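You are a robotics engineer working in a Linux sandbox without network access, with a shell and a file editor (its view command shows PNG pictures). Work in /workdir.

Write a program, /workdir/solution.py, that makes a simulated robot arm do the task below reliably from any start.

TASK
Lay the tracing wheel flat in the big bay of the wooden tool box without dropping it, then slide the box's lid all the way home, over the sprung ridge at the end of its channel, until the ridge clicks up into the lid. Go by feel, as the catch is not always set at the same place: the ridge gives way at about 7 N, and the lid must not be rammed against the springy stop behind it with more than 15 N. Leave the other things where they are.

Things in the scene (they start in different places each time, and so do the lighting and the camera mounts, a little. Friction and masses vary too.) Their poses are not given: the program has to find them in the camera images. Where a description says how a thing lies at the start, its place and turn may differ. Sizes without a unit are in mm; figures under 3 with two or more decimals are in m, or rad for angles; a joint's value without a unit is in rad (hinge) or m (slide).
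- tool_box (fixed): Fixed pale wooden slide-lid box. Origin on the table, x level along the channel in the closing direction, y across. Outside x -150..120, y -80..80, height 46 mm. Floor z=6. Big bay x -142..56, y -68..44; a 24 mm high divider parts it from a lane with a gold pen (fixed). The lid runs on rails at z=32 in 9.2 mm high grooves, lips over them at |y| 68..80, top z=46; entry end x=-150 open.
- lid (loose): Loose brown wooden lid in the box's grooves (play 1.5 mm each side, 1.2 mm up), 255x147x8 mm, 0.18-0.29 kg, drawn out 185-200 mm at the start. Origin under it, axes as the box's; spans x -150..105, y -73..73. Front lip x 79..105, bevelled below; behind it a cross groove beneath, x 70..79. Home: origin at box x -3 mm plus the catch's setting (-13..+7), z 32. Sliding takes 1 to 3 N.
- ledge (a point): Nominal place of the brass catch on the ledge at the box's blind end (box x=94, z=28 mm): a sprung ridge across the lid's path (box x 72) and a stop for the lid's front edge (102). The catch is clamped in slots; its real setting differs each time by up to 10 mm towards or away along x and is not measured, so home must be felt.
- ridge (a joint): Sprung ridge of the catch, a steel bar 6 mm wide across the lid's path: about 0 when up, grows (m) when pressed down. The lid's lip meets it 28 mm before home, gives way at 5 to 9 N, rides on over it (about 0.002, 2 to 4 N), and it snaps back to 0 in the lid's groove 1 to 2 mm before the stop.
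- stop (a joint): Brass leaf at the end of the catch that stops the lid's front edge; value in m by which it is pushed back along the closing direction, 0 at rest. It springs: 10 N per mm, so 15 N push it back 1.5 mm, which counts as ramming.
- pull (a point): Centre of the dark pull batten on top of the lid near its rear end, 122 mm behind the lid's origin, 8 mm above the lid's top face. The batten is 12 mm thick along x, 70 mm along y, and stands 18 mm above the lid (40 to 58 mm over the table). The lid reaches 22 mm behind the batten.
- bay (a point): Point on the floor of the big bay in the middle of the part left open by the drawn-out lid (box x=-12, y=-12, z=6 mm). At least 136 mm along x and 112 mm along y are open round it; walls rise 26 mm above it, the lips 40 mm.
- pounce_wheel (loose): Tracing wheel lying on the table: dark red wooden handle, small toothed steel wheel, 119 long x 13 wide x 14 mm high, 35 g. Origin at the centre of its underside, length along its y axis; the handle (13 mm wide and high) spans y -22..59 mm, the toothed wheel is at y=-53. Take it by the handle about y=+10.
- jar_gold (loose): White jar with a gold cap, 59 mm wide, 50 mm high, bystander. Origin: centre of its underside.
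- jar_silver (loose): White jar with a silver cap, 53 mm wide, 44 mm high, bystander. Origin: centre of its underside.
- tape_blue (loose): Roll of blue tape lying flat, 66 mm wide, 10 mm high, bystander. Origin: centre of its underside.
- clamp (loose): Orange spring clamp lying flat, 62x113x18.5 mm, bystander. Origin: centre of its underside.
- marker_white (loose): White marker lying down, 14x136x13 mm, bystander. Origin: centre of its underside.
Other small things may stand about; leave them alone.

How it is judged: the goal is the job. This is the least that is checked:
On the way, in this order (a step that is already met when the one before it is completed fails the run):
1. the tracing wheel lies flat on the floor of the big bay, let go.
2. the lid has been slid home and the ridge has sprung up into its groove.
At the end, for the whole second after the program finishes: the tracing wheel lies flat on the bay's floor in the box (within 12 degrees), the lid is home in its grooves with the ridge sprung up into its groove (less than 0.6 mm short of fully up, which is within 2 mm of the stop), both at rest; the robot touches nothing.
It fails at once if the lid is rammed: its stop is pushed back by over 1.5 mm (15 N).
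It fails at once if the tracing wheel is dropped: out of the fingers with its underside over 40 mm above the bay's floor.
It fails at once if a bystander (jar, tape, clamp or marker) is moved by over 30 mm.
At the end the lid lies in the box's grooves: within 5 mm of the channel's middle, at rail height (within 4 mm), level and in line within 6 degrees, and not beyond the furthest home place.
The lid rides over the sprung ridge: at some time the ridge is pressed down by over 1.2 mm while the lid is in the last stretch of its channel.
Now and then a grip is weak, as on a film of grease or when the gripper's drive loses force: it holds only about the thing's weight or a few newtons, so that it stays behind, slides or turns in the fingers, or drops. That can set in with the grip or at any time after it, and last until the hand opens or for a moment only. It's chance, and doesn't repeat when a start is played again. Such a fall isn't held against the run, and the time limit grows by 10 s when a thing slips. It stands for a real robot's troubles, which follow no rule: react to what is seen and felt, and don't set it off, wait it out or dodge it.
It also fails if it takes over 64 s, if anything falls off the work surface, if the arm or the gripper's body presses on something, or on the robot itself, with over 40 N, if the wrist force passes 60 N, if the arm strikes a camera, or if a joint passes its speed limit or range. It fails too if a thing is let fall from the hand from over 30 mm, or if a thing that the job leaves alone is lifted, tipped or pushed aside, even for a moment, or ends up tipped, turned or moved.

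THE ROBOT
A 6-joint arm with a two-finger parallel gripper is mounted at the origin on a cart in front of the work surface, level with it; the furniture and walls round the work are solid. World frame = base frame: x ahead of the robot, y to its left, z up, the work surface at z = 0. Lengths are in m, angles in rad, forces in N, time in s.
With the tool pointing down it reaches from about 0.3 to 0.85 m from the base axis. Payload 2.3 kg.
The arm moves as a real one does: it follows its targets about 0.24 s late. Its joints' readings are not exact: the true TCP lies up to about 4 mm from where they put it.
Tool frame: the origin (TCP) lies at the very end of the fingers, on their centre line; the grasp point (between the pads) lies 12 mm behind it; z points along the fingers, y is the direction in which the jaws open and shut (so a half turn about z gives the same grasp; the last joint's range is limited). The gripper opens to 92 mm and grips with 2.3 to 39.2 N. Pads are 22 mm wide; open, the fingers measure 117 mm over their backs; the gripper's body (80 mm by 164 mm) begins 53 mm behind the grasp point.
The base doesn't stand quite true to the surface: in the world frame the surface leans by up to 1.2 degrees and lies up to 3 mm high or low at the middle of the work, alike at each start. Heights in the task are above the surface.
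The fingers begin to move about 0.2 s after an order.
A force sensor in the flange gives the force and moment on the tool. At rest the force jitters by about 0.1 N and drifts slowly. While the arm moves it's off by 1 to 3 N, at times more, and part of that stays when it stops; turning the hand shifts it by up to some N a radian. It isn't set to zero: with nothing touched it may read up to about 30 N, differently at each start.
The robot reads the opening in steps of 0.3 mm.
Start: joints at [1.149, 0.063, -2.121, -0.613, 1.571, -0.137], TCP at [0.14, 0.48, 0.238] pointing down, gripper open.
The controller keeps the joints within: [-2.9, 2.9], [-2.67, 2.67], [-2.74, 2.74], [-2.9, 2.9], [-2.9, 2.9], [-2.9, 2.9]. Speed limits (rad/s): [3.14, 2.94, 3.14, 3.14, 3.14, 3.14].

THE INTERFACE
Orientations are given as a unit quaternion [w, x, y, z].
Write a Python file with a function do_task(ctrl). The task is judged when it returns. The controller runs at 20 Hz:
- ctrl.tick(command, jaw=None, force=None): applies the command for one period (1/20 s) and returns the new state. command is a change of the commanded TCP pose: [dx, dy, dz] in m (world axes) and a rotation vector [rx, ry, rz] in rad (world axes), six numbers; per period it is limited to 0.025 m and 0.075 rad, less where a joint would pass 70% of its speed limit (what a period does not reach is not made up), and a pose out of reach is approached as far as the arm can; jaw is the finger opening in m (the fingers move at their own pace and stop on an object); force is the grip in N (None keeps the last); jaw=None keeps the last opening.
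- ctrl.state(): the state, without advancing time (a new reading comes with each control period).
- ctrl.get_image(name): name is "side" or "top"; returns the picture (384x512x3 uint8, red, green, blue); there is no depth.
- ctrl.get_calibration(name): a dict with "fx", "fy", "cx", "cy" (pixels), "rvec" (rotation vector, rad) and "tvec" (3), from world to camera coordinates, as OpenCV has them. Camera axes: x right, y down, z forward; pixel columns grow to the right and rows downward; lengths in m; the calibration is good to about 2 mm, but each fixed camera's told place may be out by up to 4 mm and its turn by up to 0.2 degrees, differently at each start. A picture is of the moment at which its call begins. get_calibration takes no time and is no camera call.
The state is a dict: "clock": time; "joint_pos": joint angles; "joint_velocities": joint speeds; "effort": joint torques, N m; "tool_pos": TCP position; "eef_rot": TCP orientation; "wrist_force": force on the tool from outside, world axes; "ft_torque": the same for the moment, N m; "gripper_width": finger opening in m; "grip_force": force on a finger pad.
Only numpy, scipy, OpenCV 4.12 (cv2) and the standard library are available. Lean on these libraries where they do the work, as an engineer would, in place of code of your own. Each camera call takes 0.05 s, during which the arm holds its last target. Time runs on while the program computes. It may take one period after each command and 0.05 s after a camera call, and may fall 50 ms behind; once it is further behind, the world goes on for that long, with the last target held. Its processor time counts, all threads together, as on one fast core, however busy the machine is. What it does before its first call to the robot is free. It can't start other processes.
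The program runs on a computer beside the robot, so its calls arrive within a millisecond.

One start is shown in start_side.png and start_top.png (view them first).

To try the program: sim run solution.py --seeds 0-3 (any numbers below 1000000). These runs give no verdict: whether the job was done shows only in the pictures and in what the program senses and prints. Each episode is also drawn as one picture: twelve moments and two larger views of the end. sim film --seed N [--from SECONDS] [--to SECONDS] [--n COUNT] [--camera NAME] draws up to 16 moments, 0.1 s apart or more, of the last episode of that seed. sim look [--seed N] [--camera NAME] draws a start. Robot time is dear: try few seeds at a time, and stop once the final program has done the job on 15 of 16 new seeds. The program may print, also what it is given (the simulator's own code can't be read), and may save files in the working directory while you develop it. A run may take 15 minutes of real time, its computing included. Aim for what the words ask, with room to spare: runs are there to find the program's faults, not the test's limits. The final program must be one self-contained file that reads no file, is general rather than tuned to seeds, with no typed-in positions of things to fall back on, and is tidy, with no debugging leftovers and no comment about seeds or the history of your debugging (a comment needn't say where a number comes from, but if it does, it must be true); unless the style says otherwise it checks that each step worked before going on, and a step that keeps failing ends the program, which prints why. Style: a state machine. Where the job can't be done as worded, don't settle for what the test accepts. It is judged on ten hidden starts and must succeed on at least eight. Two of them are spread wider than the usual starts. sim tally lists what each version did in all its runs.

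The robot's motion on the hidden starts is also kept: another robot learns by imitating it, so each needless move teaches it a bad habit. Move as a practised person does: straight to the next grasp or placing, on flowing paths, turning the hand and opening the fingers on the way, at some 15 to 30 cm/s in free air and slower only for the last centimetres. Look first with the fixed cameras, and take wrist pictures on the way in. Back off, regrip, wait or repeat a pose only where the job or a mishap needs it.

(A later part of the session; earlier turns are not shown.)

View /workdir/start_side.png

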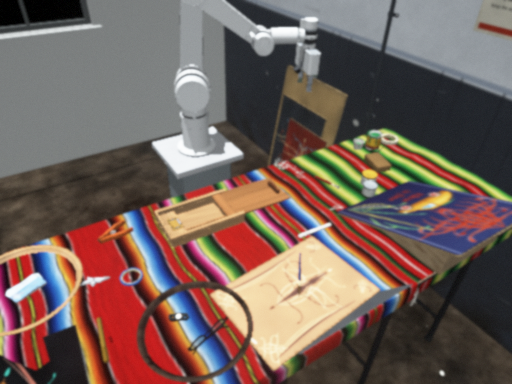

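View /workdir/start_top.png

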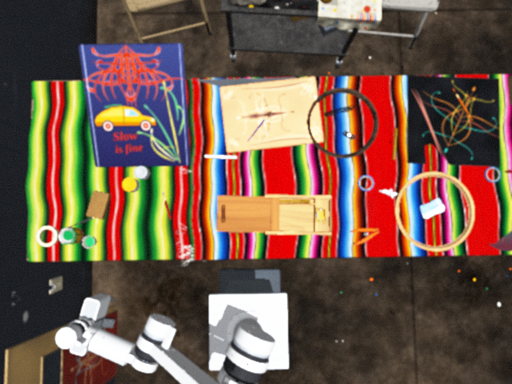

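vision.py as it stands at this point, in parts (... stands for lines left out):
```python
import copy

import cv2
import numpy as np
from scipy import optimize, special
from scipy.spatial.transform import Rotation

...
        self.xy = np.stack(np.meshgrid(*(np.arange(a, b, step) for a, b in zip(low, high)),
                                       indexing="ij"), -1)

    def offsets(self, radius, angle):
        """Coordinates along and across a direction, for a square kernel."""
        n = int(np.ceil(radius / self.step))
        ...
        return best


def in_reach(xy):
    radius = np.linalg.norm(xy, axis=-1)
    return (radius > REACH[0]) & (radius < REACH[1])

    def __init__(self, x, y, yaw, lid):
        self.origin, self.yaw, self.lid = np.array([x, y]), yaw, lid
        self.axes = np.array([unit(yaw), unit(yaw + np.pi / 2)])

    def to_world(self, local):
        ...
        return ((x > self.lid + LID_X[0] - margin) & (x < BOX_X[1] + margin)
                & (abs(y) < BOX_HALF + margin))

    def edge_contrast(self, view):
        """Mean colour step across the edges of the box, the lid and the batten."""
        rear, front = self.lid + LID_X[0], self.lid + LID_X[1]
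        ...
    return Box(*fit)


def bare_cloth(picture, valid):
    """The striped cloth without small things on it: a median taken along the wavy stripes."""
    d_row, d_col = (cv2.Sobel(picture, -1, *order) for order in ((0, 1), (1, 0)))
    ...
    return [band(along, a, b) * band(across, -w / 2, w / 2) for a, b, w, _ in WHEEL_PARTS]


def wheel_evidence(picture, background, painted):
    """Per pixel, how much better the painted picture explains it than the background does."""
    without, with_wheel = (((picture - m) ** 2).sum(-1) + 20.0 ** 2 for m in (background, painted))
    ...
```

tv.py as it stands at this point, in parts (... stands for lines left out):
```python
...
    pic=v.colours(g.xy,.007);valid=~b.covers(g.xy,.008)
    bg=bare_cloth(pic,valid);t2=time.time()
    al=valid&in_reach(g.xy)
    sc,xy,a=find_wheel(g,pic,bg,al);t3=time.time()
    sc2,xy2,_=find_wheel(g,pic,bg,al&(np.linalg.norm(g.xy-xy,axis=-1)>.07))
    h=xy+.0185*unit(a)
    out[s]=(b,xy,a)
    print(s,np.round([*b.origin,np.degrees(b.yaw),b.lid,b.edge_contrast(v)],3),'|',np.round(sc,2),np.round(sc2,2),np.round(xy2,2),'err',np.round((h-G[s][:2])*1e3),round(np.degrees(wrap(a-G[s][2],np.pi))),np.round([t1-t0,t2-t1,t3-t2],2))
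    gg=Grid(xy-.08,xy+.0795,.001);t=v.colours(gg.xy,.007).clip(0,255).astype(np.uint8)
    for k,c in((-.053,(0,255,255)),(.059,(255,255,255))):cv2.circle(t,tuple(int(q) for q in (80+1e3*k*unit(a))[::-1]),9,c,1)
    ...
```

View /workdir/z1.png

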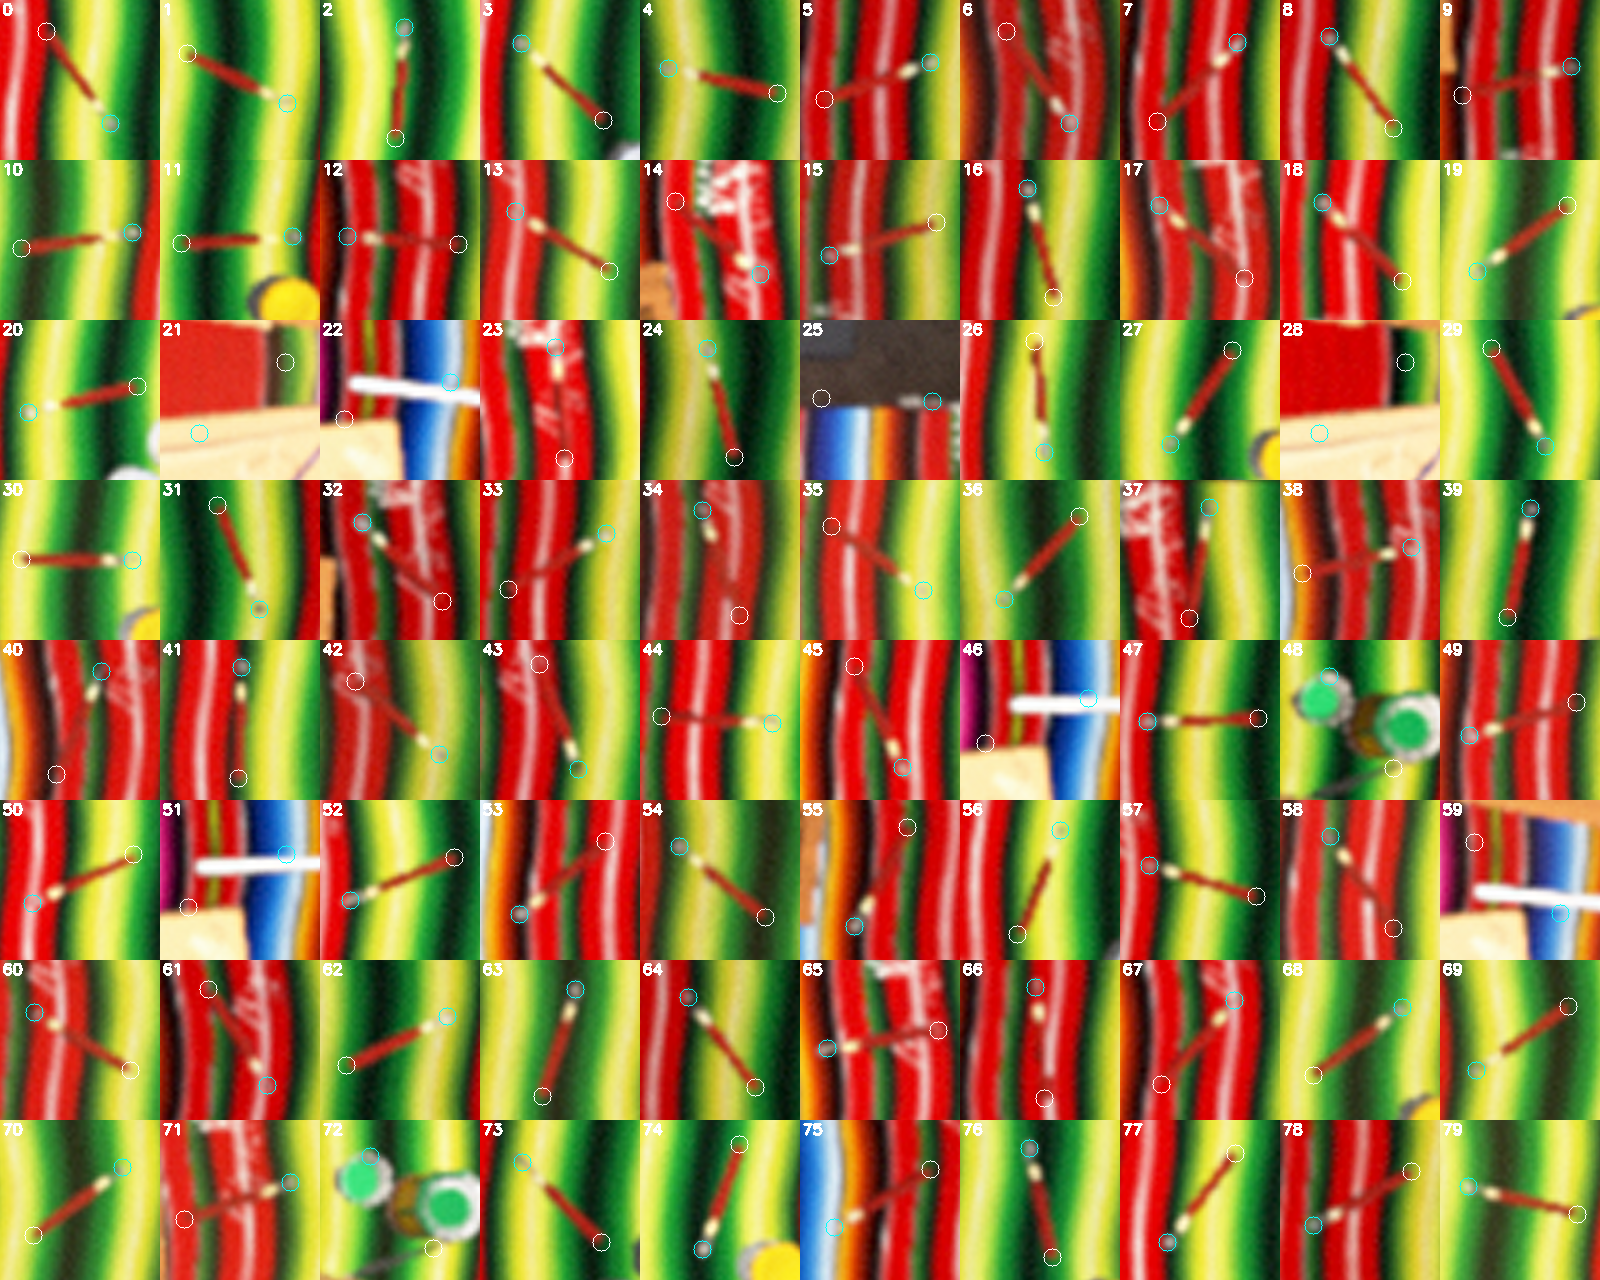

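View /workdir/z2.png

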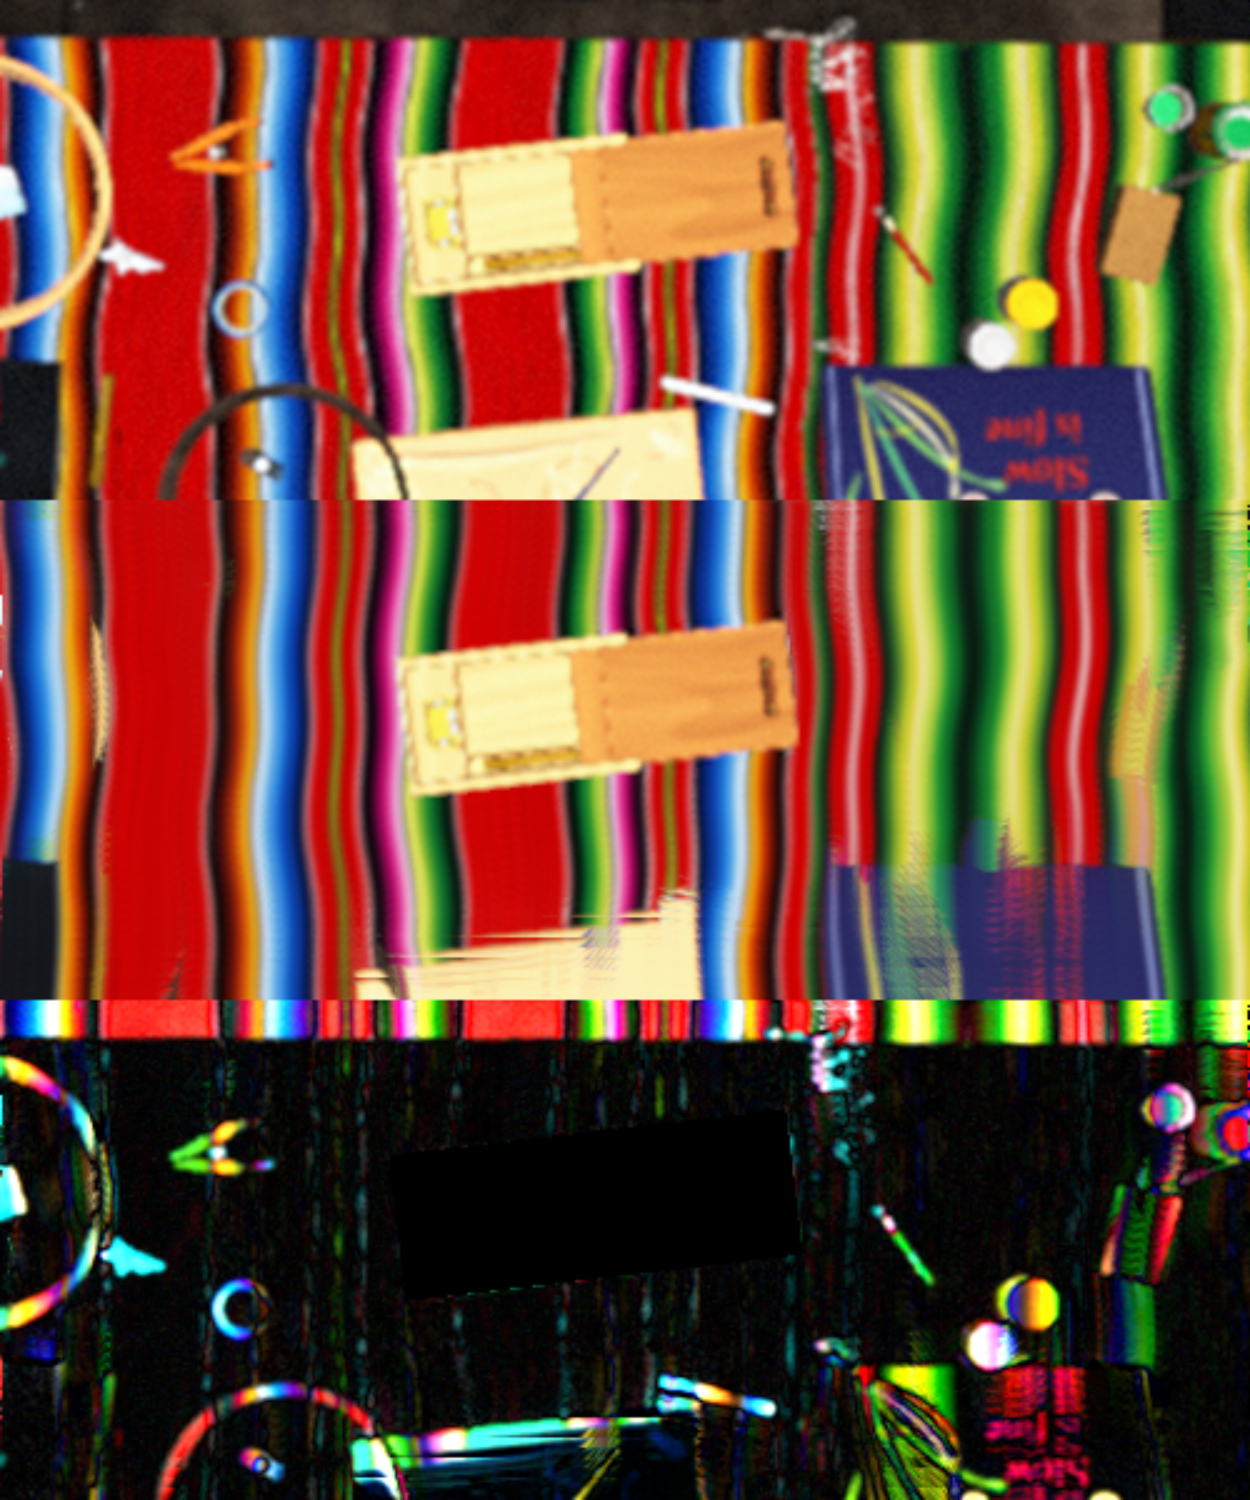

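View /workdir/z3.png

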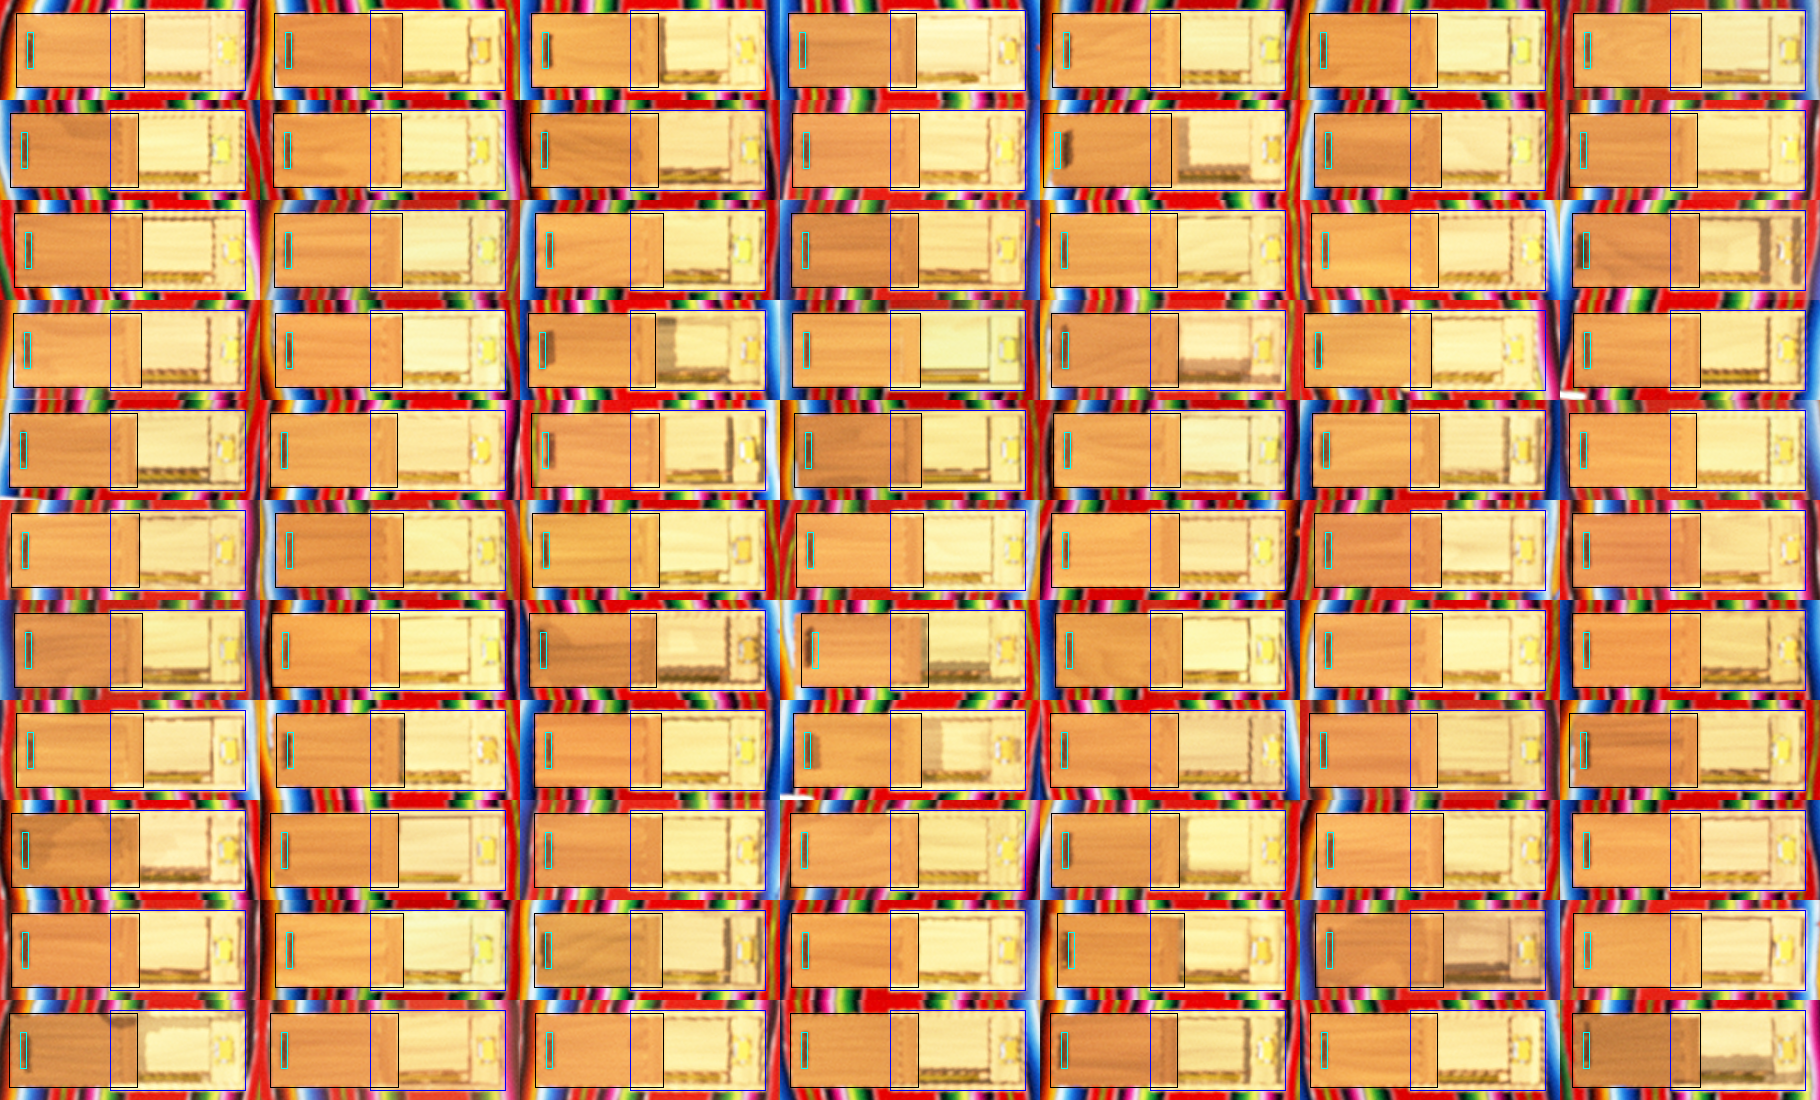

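```bash
cd /workdir; python3 - <<'E'
s=open('vision.py').read()
a=s.index('    def offsets(self');b=s.index('def in_reach')
s=s[:a]+'''    def matches(self, probes, allowed, count, apart):
        """The best (score, place, angle) of a pattern of probes: (map, local points, weight)."""
        pad = int(max(np.linalg.norm(points, axis=1).max() for _, points, _ in probes) / self.step) + 2
        padded = [np.pad(np.float32(m) * np.float32(weight / len(points)), pad) for m, points, weight in probes]
        rows, cols = allowed.shape
        angles = np.radians(np.arange(0, 360, 5))
        scores = np.zeros((len(angles), rows, cols), np.float32)
        for score, angle in zip(scores, angles):
            for m, (_, points, _) in zip(padded, probes):
                for r, c in np.rint(points @ axes(angle) / self.step).astype(int) + pad:
                    score += m[r:r + rows, c:c + cols]
        best = np.where(allowed, scores.max(0), -np.inf)
        peaks = np.argwhere(allowed & (best == ndimage.maximum_filter(best, int(apart / self.step))))
        peaks = sorted(peaks, key=lambda p: -best[p[0], p[1]])[:count]
        return [(best[r, c], self.xy[r, c], angles[scores[:, r, c].argmax()]) for r, c in peaks]


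def lattice(xs, ys):
    return np.array([(x, y) for x in xs for y in ys])


def polish(cost, start, spread):
    """A local minimum of cost and its value."""
    start = np.asarray(start, float)
    simplex = start + np.vstack([np.zeros(len(start)), np.diag(spread)])
    fit = optimize.minimize(cost, start, method="Nelder-Mead",
                            options=dict(initial_simplex=simplex, xatol=5e-4, fatol=np.inf))
    return fit.x, fit.fun


'''+s[b:]
s=s.replace('import optimize, special','import ndimage, optimize, special').replace('import copy\n\n','')
s=s.replace('def wrap(','''def axes(angle):
    return np.array([unit(angle), unit(angle + np.pi / 2)])


def wrap(''').replace('np.array([unit(yaw), unit(yaw + np.pi / 2)])','axes(yaw)')
a=s.index('    def edge_contrast');b=s.index('def bare_cloth')
s=s[:a]+'''    def outline(self):
        """Points on the top edges of the box, the lid and the batten, with outward normals and heights."""
        rear, front = self.lid + LID_X[0], self.lid + LID_X[1]
        edges = [((BOX_X[1], -0.07), (BOX_X[1], 0.07), (1, 0), BOX_TOP)]
        edges += [((BOX_X[0] + 0.01, s * BOX_HALF), (BOX_X[1] - 0.01, s * BOX_HALF), (0, s), BOX_TOP) for s in (-1, 1)]
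        edges += [((rear + 0.01, s * LID_HALF), (BOX_X[0] - 0.01, s * LID_HALF), (0, s), LID_TOP) for s in (-1, 1)]
        edges += [((rear, -0.06), (rear, 0.06), (-1, 0), LID_TOP), ((front, -0.06), (front, 0.04), (1, 0), LID_TOP)]
        a, b, normal, height = (np.array(column) for column in zip(*edges))
        return self.to_world(np.linspace(a, b, 32)), normal @ self.axes, height


def find_box(view):
    """Match a pale box with a brown lid to the picture, then fit its edges. None if unseen."""
    grid = Grid((0.1, -0.9), (1.0, 0.9), 0.008)
    hue, saturation, value = cv2.split(cv2.cvtColor(view.colours(grid.xy, LID_TOP).clip(0, 255), cv2.COLOR_RGB2HSV))
    wood = (hue > 18) & (hue < 58) & (saturation > 0.2) & (saturation < 0.78) & (value > 120)
    rear, front = LID_DRAWN + LID_X[0], LID_DRAWN + LID_X[1]
    lid = lattice(np.linspace(rear + 0.008, front - 0.008, 7), np.linspace(-0.065, 0.065, 4))
    tray = lattice(np.linspace(front + 0.008, BOX_X[1] - 0.008, 7), np.linspace(-0.072, 0.072, 4))
    around = np.vstack([lattice(np.linspace(rear, BOX_X[1], 10), (-0.092, 0.092)),
                        lattice((rear - 0.015, BOX_X[1] + 0.012), np.linspace(-0.06, 0.06, 6))])
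    probes = [(wood & (hue < 38), lid, 0.5), (wood & (hue >= 38), tray, 0.5), (wood, around, -0.7)]
    (score, xy, yaw), = grid.matches(probes, in_reach(grid.xy), 1, 0.1)
    if score < 0.4:
        return None
    box = Box(*xy, yaw, LID_DRAWN)
    pale, brown = (np.median(view.colours(box.to_world(part)[None], LID_TOP)[0], 0) for part in (tray, lid))
    own = np.array([pale] * 3 + [brown] * 4)

    def sides(pose, gap):
        points, normal, height = Box(*pose).outline()
        return (view.colours(points + s * normal, height) for s in (-gap, gap))

    def wrong_sides(pose):
        inner, outer = (np.tanh(np.linalg.norm(c - own, axis=-1) / 80) for gap in (0.005,) for c in sides(pose, gap))
        return (inner - outer).mean()

    def softness(pose):
        return -np.linalg.norm(np.subtract(*sides(pose, 0.002)), axis=-1).mean()

    pose, _ = polish(wrong_sides, (*xy, yaw, LID_DRAWN), (0.006, 0.006, 0.03, 0.006))
    pose, _ = polish(softness, pose, (0.001, 0.001, 0.005, 0.001))
    return Box(*pose)


'''+s[b:]
a=s.index('def wheel_evidence')
s=s[:a]+'''def surprise(picture, expected):
    """Robust per-pixel cost of a difference in colour."""
    return np.log1p(((picture - expected) ** 2).sum(-1) / 20.0 ** 2)


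def find_wheel(grid, picture, background, allowed):
    """Score, place and direction (from toothed wheel to handle's end) of the best match."""
    broad = cv2.medianBlur(picture.clip(0, 255).astype(np.uint8), 15)
    unexplained = np.minimum(surprise(picture, background), surprise(picture, broad) + 0.7)
    probes = []
    for (low, high, _, colour), count, weight in zip(WHEEL_PARTS, (12, 1, 1), (0.7, 0.22, 0.08)):
        cost = np.minimum(*(surprise(picture, background + share * (np.float32(colour) - background))
                            for share in (0.65, 0.9)))
        probes.append(((unexplained - cost) * allowed, lattice(np.linspace(low, high, count + 2)[1:-1], (0,)), weight))
    probes.append((surprise(picture, background) * allowed, lattice(np.linspace(-0.05, 0.05, 5), (-0.014, 0.014)), -0.4))

    found = []
    for s0, xy, angle in grid.matches(probes, allowed, 6, 0.03):
        along, across = np.moveaxis(abs((grid.xy - xy) @ axes(angle).T), -1, 0)
        near = (along < 0.075) & (across < 0.02) & allowed
        places, seen, behind = grid.xy[near], picture[near], background[near]

        def cost(pose):
            covers = wheel_cover(*((places - pose[:2]) @ axes(pose[2]).T).T)
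            painted = behind + sum(c[:, None] * (np.array(part[3]) - behind) for c, part in zip(covers, WHEEL_PARTS))
            return surprise(seen, painted).sum()

        pose, left = polish(cost, (*xy, angle), (0.003, 0.003, 0.06))
        base = surprise(seen, behind).sum()
        found.append(((base - left) * grid.step ** 2 / 1e-3, left / len(seen), s0, pose))
    return found
'''
open('vision.py','w').write(s)
t=open('tv.py').read()
t=t.replace("sc,xy,a=find_wheel(g,pic,bg,al);t3=time.time()","F=find_wheel(g,pic,bg,al);t3=time.time();F.sort(key=lambda f:-(f[0]-f[1]));xy,a=F[0][3][:2],F[0][3][2]")
t=t.replace("    sc2,xy2,_=find_wheel(g,pic,bg,al&(np.linalg.norm(g.xy-xy,axis=-1)>.07))\n","    F2=[f for f in F if np.linalg.norm(f[3][:2]-xy)>.02 or abs(wrap(f[3][2]-a))>.3]\n")
t=t.replace(",b.edge_contrast(v)]","]").replace("np.round(sc,2),np.round(sc2,2),np.round(xy2,2)","np.round(F[0][:3],2),np.round(F2[0][:3],2),np.round(F2[0][3][:2],2)").replace("tiles=[];","np.set_printoptions(suppress=True);tiles=[];")
open('tv.py','w').write(t)
E
python3 tv.py
```

View /workdir/z1.png

View /workdir/z3.png

```text
0 [  0.437  -0.174 258.988  -0.187] | [2.83 0.46 2.67] [1.74 1.53 0.59] [ 0.72 -0.46] err [-1. -0.] -1 [0.08 0.12 0.18]
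1 [  0.434  -0.199 272.442  -0.192] | [4.52 0.3  3.34] [3.19 0.5  1.92] [0.45 0.4 ] err [-0. -2.] 1 [0.07 0.08 0.16]
2 [  0.523  -0.248 273.307  -0.199] | [3.32 0.5  2.87] [1.74 1.54 0.61] [ 0.72 -0.46] err [ 2. -2.] 1 [0.06 0.07 0.14]
3 [  0.462  -0.253 271.754  -0.204] | [3.77 0.42 3.15] [1.62 1.54 0.56] [ 0.73 -0.46] err [-2. -3.] -1 [0.06 0.06 0.16]
4 [  0.548  -0.192 260.369  -0.194] | [4.57 0.32 3.  ] [2.76 0.58 1.67] [0.46 0.43] err [ 1. -2.] -1 [0.06 0.06 0.15]
5 [  0.477  -0.191 265.026  -0.188] | [3.61 0.37 1.88] [1.24 1.47 0.69] [ 0.44 -0.65] err [  5. -13.] 1 [0.06 0.07 0.14]
6 [  0.495  -0.283 268.429  -0.194] | [2.86 0.46 1.45] [1.28 1.31 0.58] [ 0.44 -0.65] err [-21. -15.] 7 [0.06 0.06 0.15]
7 [  0.539  -0.224 281.199  -0.199] | [3.3  0.42 1.79] [1.13 1.39 0.62] [ 0.44 -0.65] err [-1.  0.] -1 [0.06 0.07 0.15]
8 [  0.507  -0.143 276.654  -0.189] | [2.88 0.58 3.47] [1.31 1.51 0.59] [ 0.44 -0.65] err [ 50. 158.] 35 [0.06 0.06 0.14]
9 [  0.535  -0.17  275.424  -0.191] | [2.67 0.36 1.37] [1.19 1.41 0.51] [ 0.43 -0.65] err [-0.  1.] 0 [0.05 0.06 0.15]
10 [  0.554  -0.264 261.965  -0.196] | [3.34 0.44 3.05] [3.47 2.06 1.11] [0.73 0.05] err [ 0. -2.] -1 [0.06 0.07 0.15]
11 [  0.504  -0.195 259.166  -0.2  ] | [3.74 0.41 2.96] [2.27 0.51 1.6 ] [0.55 0.4 ] err [ 1. -1.] 1 [0.05 0.07 0.16]
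12 [  0.463  -0.216 262.739  -0.193] | [2.79 0.5  1.42] [1.04 1.33 0.66] [ 0.43 -0.65] err [ 2. -3.] 2 [0.06 0.07 0.17]
13 [  0.558  -0.171 264.527  -0.201] | [2.61 0.57 2.88] [1.72 1.39 0.61] [ 0.73 -0.46] err [-43. 153.] 64 [0.06 0.06 0.15]
14 [  0.536  -0.144 279.571  -0.198] | [2.73 0.85 1.27] [1.86 1.51 0.71] [ 0.72 -0.46] err [-123.   42.] 49 [0.05 0.06 0.14]
15 [  0.472  -0.181 259.468  -0.181] | [2.98 0.37 2.28] [1.42 1.28 1.02] [ 0.43 -0.65] err [-0.  0.] 2 [0.06 0.07 0.15]
16 [  0.49   -0.23  264.882  -0.19 ] | [3.28 0.56 3.13] [1.31 0.71 1.47] [0.55 0.33] err [14.  3.] -2 [0.05 0.06 0.15]
17 [  0.487  -0.243 264.585  -0.19 ] | [3.2  0.64 1.74] [0.94 1.21 0.62] [ 0.44 -0.65] err [-2. -4.] 2 [0.05 0.06 0.15]
18 [  0.46   -0.191 273.136  -0.192] | [3.33 0.53 2.19] [1.72 1.54 0.62] [ 0.72 -0.46] err [-1. -3.] 0 [0.05 0.06 0.15]
19 [  0.497  -0.286 279.594  -0.201] | [4.25 0.34 3.02] [1.81 1.51 0.67] [ 0.73 -0.46] err [-1. -1.] -3 [0.06 0.07 0.14]
20 [  0.479  -0.232 260.485  -0.196] | [3.57 0.45 2.61] [2.16 0.59 1.44] [0.56 0.42] err [-1. -4.] 1 [0.06 0.06 0.15]
21 [  0.563  -0.199 260.502  -0.193] | [2.57 0.41 1.8 ] [3.21 2.03 1.38] [0.73 0.05] err [ 0. -3.] 0 [0.05 0.06 0.16]
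22 [  0.535  -0.192 278.233  -0.19 ] | [1.39 0.53 1.33] [1.88 2.05 0.47] [0.72 0.08] err [17. -3.] 4 [0.06 0.07 0.15]
23 [  0.493  -0.267 275.428  -0.204] | [3.36 1.5  1.89] [1.87 1.02 1.19] [0.45 0.28] err [-0. -1.] -1 [0.06 0.06 0.14]
24 [  0.558  -0.232 270.135  -0.195] | [4.08 0.36 3.  ] [1.9  2.09 0.7 ] [0.66 0.07] err [-1. -2.] -1 [0.05 0.06 0.15]
25 [  0.496  -0.21  266.998  -0.198] | [1.3  0.47 1.27] [1.8  1.35 0.58] [ 0.72 -0.46] err [ 4. -5.] -1 [0.06 0.06 0.14]
26 [  0.499  -0.145 278.439  -0.196] | [2.47 0.6  3.32] [1.13 0.76 2.13] [0.51 0.35] err [ 37. 164.] 5 [0.05 0.06 0.16]
27 [  0.566  -0.267 259.784  -0.194] | [5.62 0.37 3.67] [2.64 2.07 1.44] [0.74 0.05] err [-7.  1.] -1 [0.06 0.07 0.16]
28 [  0.557  -0.227 259.355  -0.201] | [2.68 0.9  1.36] [2.79 2.1  1.6 ] [0.74 0.05] err [10. -6.] -2 [0.06 0.07 0.16]
29 [  0.512  -0.165 264.56   -0.201] | [5.41 0.44 3.59] [1.76 1.54 0.67] [ 0.72 -0.45] err [-11.  -6.] 1 [0.06 0.06 0.16]
30 [  0.522  -0.289 272.05   -0.183] | [4.15 0.38 3.45] [2.81 0.57 1.96] [0.53 0.38] err [ 0. -4.] 0 [0.06 0.06 0.15]
31 [  0.431  -0.197 270.39   -0.193] | [2.75 0.46 2.75] [1.09 1.36 0.58] [ 0.43 -0.65] err [ 2. -1.] 1 [0.06 0.07 0.14]
32 [  0.462  -0.163 265.965  -0.194] | [2.35 0.77 1.56] [1.16 1.5  0.76] [ 0.43 -0.65] err [-23.  84.] 43 [0.05 0.06 0.15]
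33 [  0.454  -0.245 264.255  -0.194] | [2.89 0.33 1.85] [1.3  1.5  0.91] [ 0.44 -0.65] err [ 4. -8.] 0 [0.06 0.06 0.14]
34 [  0.522  -0.271 279.477  -0.202] | [2.43 0.57 1.76] [1.57 1.55 0.69] [0.37 0.25] err [12.  6.] -4 [0.06 0.07 0.17]
35 [  0.468  -0.16  266.562  -0.198] | [1.83 0.36 1.29] [1.77 1.38 0.58] [ 0.73 -0.46] err [100.  99.] 49 [0.06 0.07 0.14]
36 [  0.455  -0.219 275.98   -0.189] | [5.26 0.28 3.4 ] [1.37 1.26 0.92] [ 0.44 -0.65] err [-1.  0.] -1 [0.06 0.06 0.15]
37 [  0.564  -0.2   274.673  -0.195] | [3.45 0.78 1.66] [1.12 1.46 0.55] [ 0.43 -0.65] err [ 1. -1.] -4 [0.05 0.06 0.14]
38 [  0.427  -0.294 260.755  -0.19 ] | [2.61 0.53 1.5 ] [1.54 1.32 1.03] [ 0.44 -0.65] err [  5. -16.] 1 [0.06 0.06 0.14]
39 [  0.438  -0.338 259.149  -0.197] | [4.94 0.41 3.34] [1.28 1.48 0.66] [ 0.44 -0.65] err [14. -5.] 3 [0.05 0.06 0.15]
40 [  0.492  -0.294 264.073  -0.193] | [1.82 0.72 1.33] [1.64 1.41 0.52] [ 0.73 -0.46] err [-3.  1.] 1 [0.06 0.07 0.16]
41 [  0.471  -0.164 272.636  -0.196] | [2.74 0.44 0.52] [1.79 1.12 0.64] [ 0.72 -0.46] err [ 1. -1.] 1 [0.07 0.07 0.17]
42 [  0.562  -0.249 273.053  -0.191] | [2.77 0.48 1.54] [0.96 1.24 0.63] [ 0.44 -0.65] err [1. 1.] -2 [0.06 0.08 0.18]
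43 [  0.485  -0.168 270.791  -0.198] | [2.37 0.52 1.41] [1.48 1.53 0.43] [ 0.73 -0.46] err [  4. 121.] 18 [0.06 0.08 0.17]
44 [  0.481  -0.267 280.684  -0.202] | [1.97 0.42 1.89] [1.79 1.55 0.55] [ 0.72 -0.46] err [-0. -1.] -1 [0.06 0.08 0.16]
45 [  0.571  -0.208 277.043  -0.193] | [3.64 0.57 1.97] [1.82 1.42 0.65] [ 0.72 -0.46] err [-28. -12.] 2 [0.06 0.08 0.17]
46 [  0.557  -0.246 272.757  -0.19 ] | [2.71 0.31 1.74] [1.12 1.24 0.72] [ 0.43 -0.65] err [-2.  1.] 0 [0.06 0.08 0.15]
47 [  0.454  -0.204 262.857  -0.192] | [4.36 0.45 3.66] [1.49 1.5  0.43] [ 0.72 -0.46] err [-1. -3.] 2 [0.06 0.08 0.17]
48 [  0.535  -0.258 274.425  -0.195] | [1.27 0.56 1.25] [1.57 1.5  0.49] [ 0.73 -0.46] err [-41.   2.] 1 [0.06 0.08 0.17]
49 [  0.483  -0.288 272.885  -0.188] | [2.6  0.46 1.75] [1.66 1.43 0.58] [ 0.73 -0.46] err [-2. -2.] -1 [0.07 0.08 0.17]
50 [  0.554  -0.199 279.343  -0.197] | [2.58 0.63 3.02] [1.82 1.5  0.64] [ 0.72 -0.45] err [-7. 11.] 2 [0.06 0.08 0.17]
51 [  0.451  -0.244 263.577  -0.192] | [2.05 0.47 1.78] [1.19 1.48 0.43] [ 0.44 -0.65] err [-39.   0.] 4 [0.07 0.08 0.17]
52 [  0.551  -0.236 258.806  -0.194] | [3.78 0.6  3.55] [3.43 2.17 0.9 ] [0.73 0.05] err [ 1. -3.] 1 [0.06 0.07 0.16]
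53 [  0.507  -0.271 279.866  -0.188] | [3.5  0.47 1.93] [1.69 1.53 0.67] [ 0.72 -0.46] err [-3.  2.] -2 [0.07 0.07 0.17]
54 [  0.449  -0.161 271.679  -0.201] | [3.89 0.32 3.28] [0.98 1.11 0.66] [ 0.43 -0.65] err [ 35. 191.] 51 [0.06 0.09 0.17]
55 [  0.464  -0.187 263.743  -0.181] | [2.72 0.52 1.79] [1.07 1.32 0.6 ] [ 0.44 -0.65] err [ 2. -2.] 2 [0.06 0.08 0.17]
56 [  0.497  -0.18  274.753  -0.197] | [2.26 0.61 2.44] [1.74 1.48 0.55] [ 0.72 -0.46] err [ 1. -3.] -1 [0.06 0.08 0.18]
57 [  0.43   -0.193 270.008  -0.2  ] | [4.26 0.46 3.7 ] [1.65 1.53 0.47] [ 0.73 -0.46] err [-0. -3.] -1 [0.06 0.07 0.17]
58 [  0.496  -0.265 263.298  -0.191] | [2.01 0.51 1.65] [1.91 1.33 0.71] [ 0.72 -0.46] err [-1. -3.] -5 [0.06 0.07 0.18]
59 [  0.518  -0.148 258.697  -0.194] | [1.31 0.72 1.19] [1.43 1.49 0.85] [ 0.44 -0.65] err [-194.   32.] -11 [0.07 0.08 0.17]
60 [  0.418  -0.221 260.944  -0.198] | [2.22 0.5  1.91] [0.98 0.58 0.62] [0.51 0.33] err [-0. -0.] -1 [0.06 0.08 0.17]
61 [  0.432  -0.186 260.94   -0.188] | [2.82 0.62 1.3 ] [1.18 1.46 0.62] [ 0.44 -0.65] err [-3. -1.] 2 [0.07 0.07 0.18]
62 [  0.561  -0.241 276.489  -0.196] | [4.51 0.41 2.95] [1.18 1.49 0.58] [ 0.44 -0.65] err [ 1. -2.] -1 [0.06 0.07 0.17]
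63 [  0.561  -0.168 267.244  -0.198] | [5.22 0.3  3.5 ] [1.12 1.2  0.98] [ 0.44 -0.65] err [ 6. -4.] 4 [0.07 0.09 0.17]
64 [  0.564  -0.186 265.802  -0.189] | [3.61 0.47 3.36] [1.25 1.42 0.69] [ 0.43 -0.65] err [-4. -4.] -2 [0.06 0.08 0.17]
65 [  0.533  -0.206 266.812  -0.191] | [3.45 0.89 1.94] [1.75 1.53 0.72] [ 0.72 -0.45] err [-1.  6.] -2 [0.06 0.07 0.18]
66 [  0.484  -0.273 264.498  -0.199] | [1.52 0.83 1.73] [1.08 1.25 0.73] [ 0.44 -0.65] err [39.  3.] 5 [0.06 0.07 0.17]
67 [  0.436  -0.19  267.779  -0.199] | [2.93 0.5  1.52] [1.67 1.56 0.56] [ 0.72 -0.46] err [ 13. -11.] -2 [0.07 0.07 0.16]
68 [  0.526  -0.257 272.674  -0.19 ] | [4.51 0.28 3.45] [2.51 0.48 1.56] [0.55 0.38] err [ 5. -7.] -2 [0.07 0.07 0.17]
69 [  0.497  -0.285 266.234  -0.192] | [3.29 0.38 2.8 ] [1.72 1.44 0.64] [ 0.72 -0.46] err [ 0. -2.] -1 [0.06 0.07 0.17]
70 [  0.445  -0.177 260.502  -0.202] | [3.75 0.37 3.1 ] [2.26 0.57 1.36] [0.47 0.4 ] err [ 4. -5.] -2 [0.06 0.08 0.17]
71 [  0.487  -0.145 273.043  -0.187] | [3.15 0.55 1.83] [1.72 1.31 0.67] [ 0.72 -0.46] err [ 1. 68.] -80 [0.07 0.08 0.17]
72 [  0.524  -0.178 262.359  -0.189] | [2.01 0.36 1.53] [1.83 1.41 0.73] [ 0.72 -0.46] err [-3. -1.] 2 [0.07 0.08 0.17]
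73 [  0.542  -0.272 280.992  -0.2  ] | [4.53 0.27 3.05] [1.72 1.53 0.53] [ 0.72 -0.46] err [-2. -2.] 2 [0.06 0.08 0.19]
74 [  0.49   -0.184 263.507  -0.199] | [4.15 0.82 2.69] [2.18 0.9  0.96] [0.52 0.43] err [-13.   3.] 1 [0.07 0.08 0.16]
75 [  0.508  -0.263 280.592  -0.188] | [2.61 0.36 1.51] [1.49 1.51 0.44] [ 0.73 -0.46] err [ 0. -2.] 1 [0.06 0.08 0.16]
76 [  0.54   -0.144 274.893  -0.203] | [5.72 0.49 3.91] [1.68 1.51 0.56] [ 0.72 -0.46] err [ 37. 226.] 12 [0.06 0.08 0.16]
77 [  0.462  -0.194 262.144  -0.199] | [3.06 0.63 3.43] [1.83 1.55 0.71] [ 0.72 -0.46] err [ 2. -3.] 2 [0.06 0.08 0.17]
78 [  0.505  -0.183 277.538  -0.188] | [3.41 0.41 1.88] [1.42 1.52 0.75] [ 0.44 -0.65] err [-6. 11.] 2 [0.06 0.08 0.17]
79 [  0.438  -0.199 259.406  -0.205] | [3.54 0.47 3.42] [1.92 1.3  0.76] [ 0.73 -0.46] err [2. 5.] -2 [0.07 0.08 0.19]
[ WARN:0@2.990] global loadsave.cpp:1063 imwrite_ Unsupported depth image for selected encoder is fallbacked to CV_8U.
```

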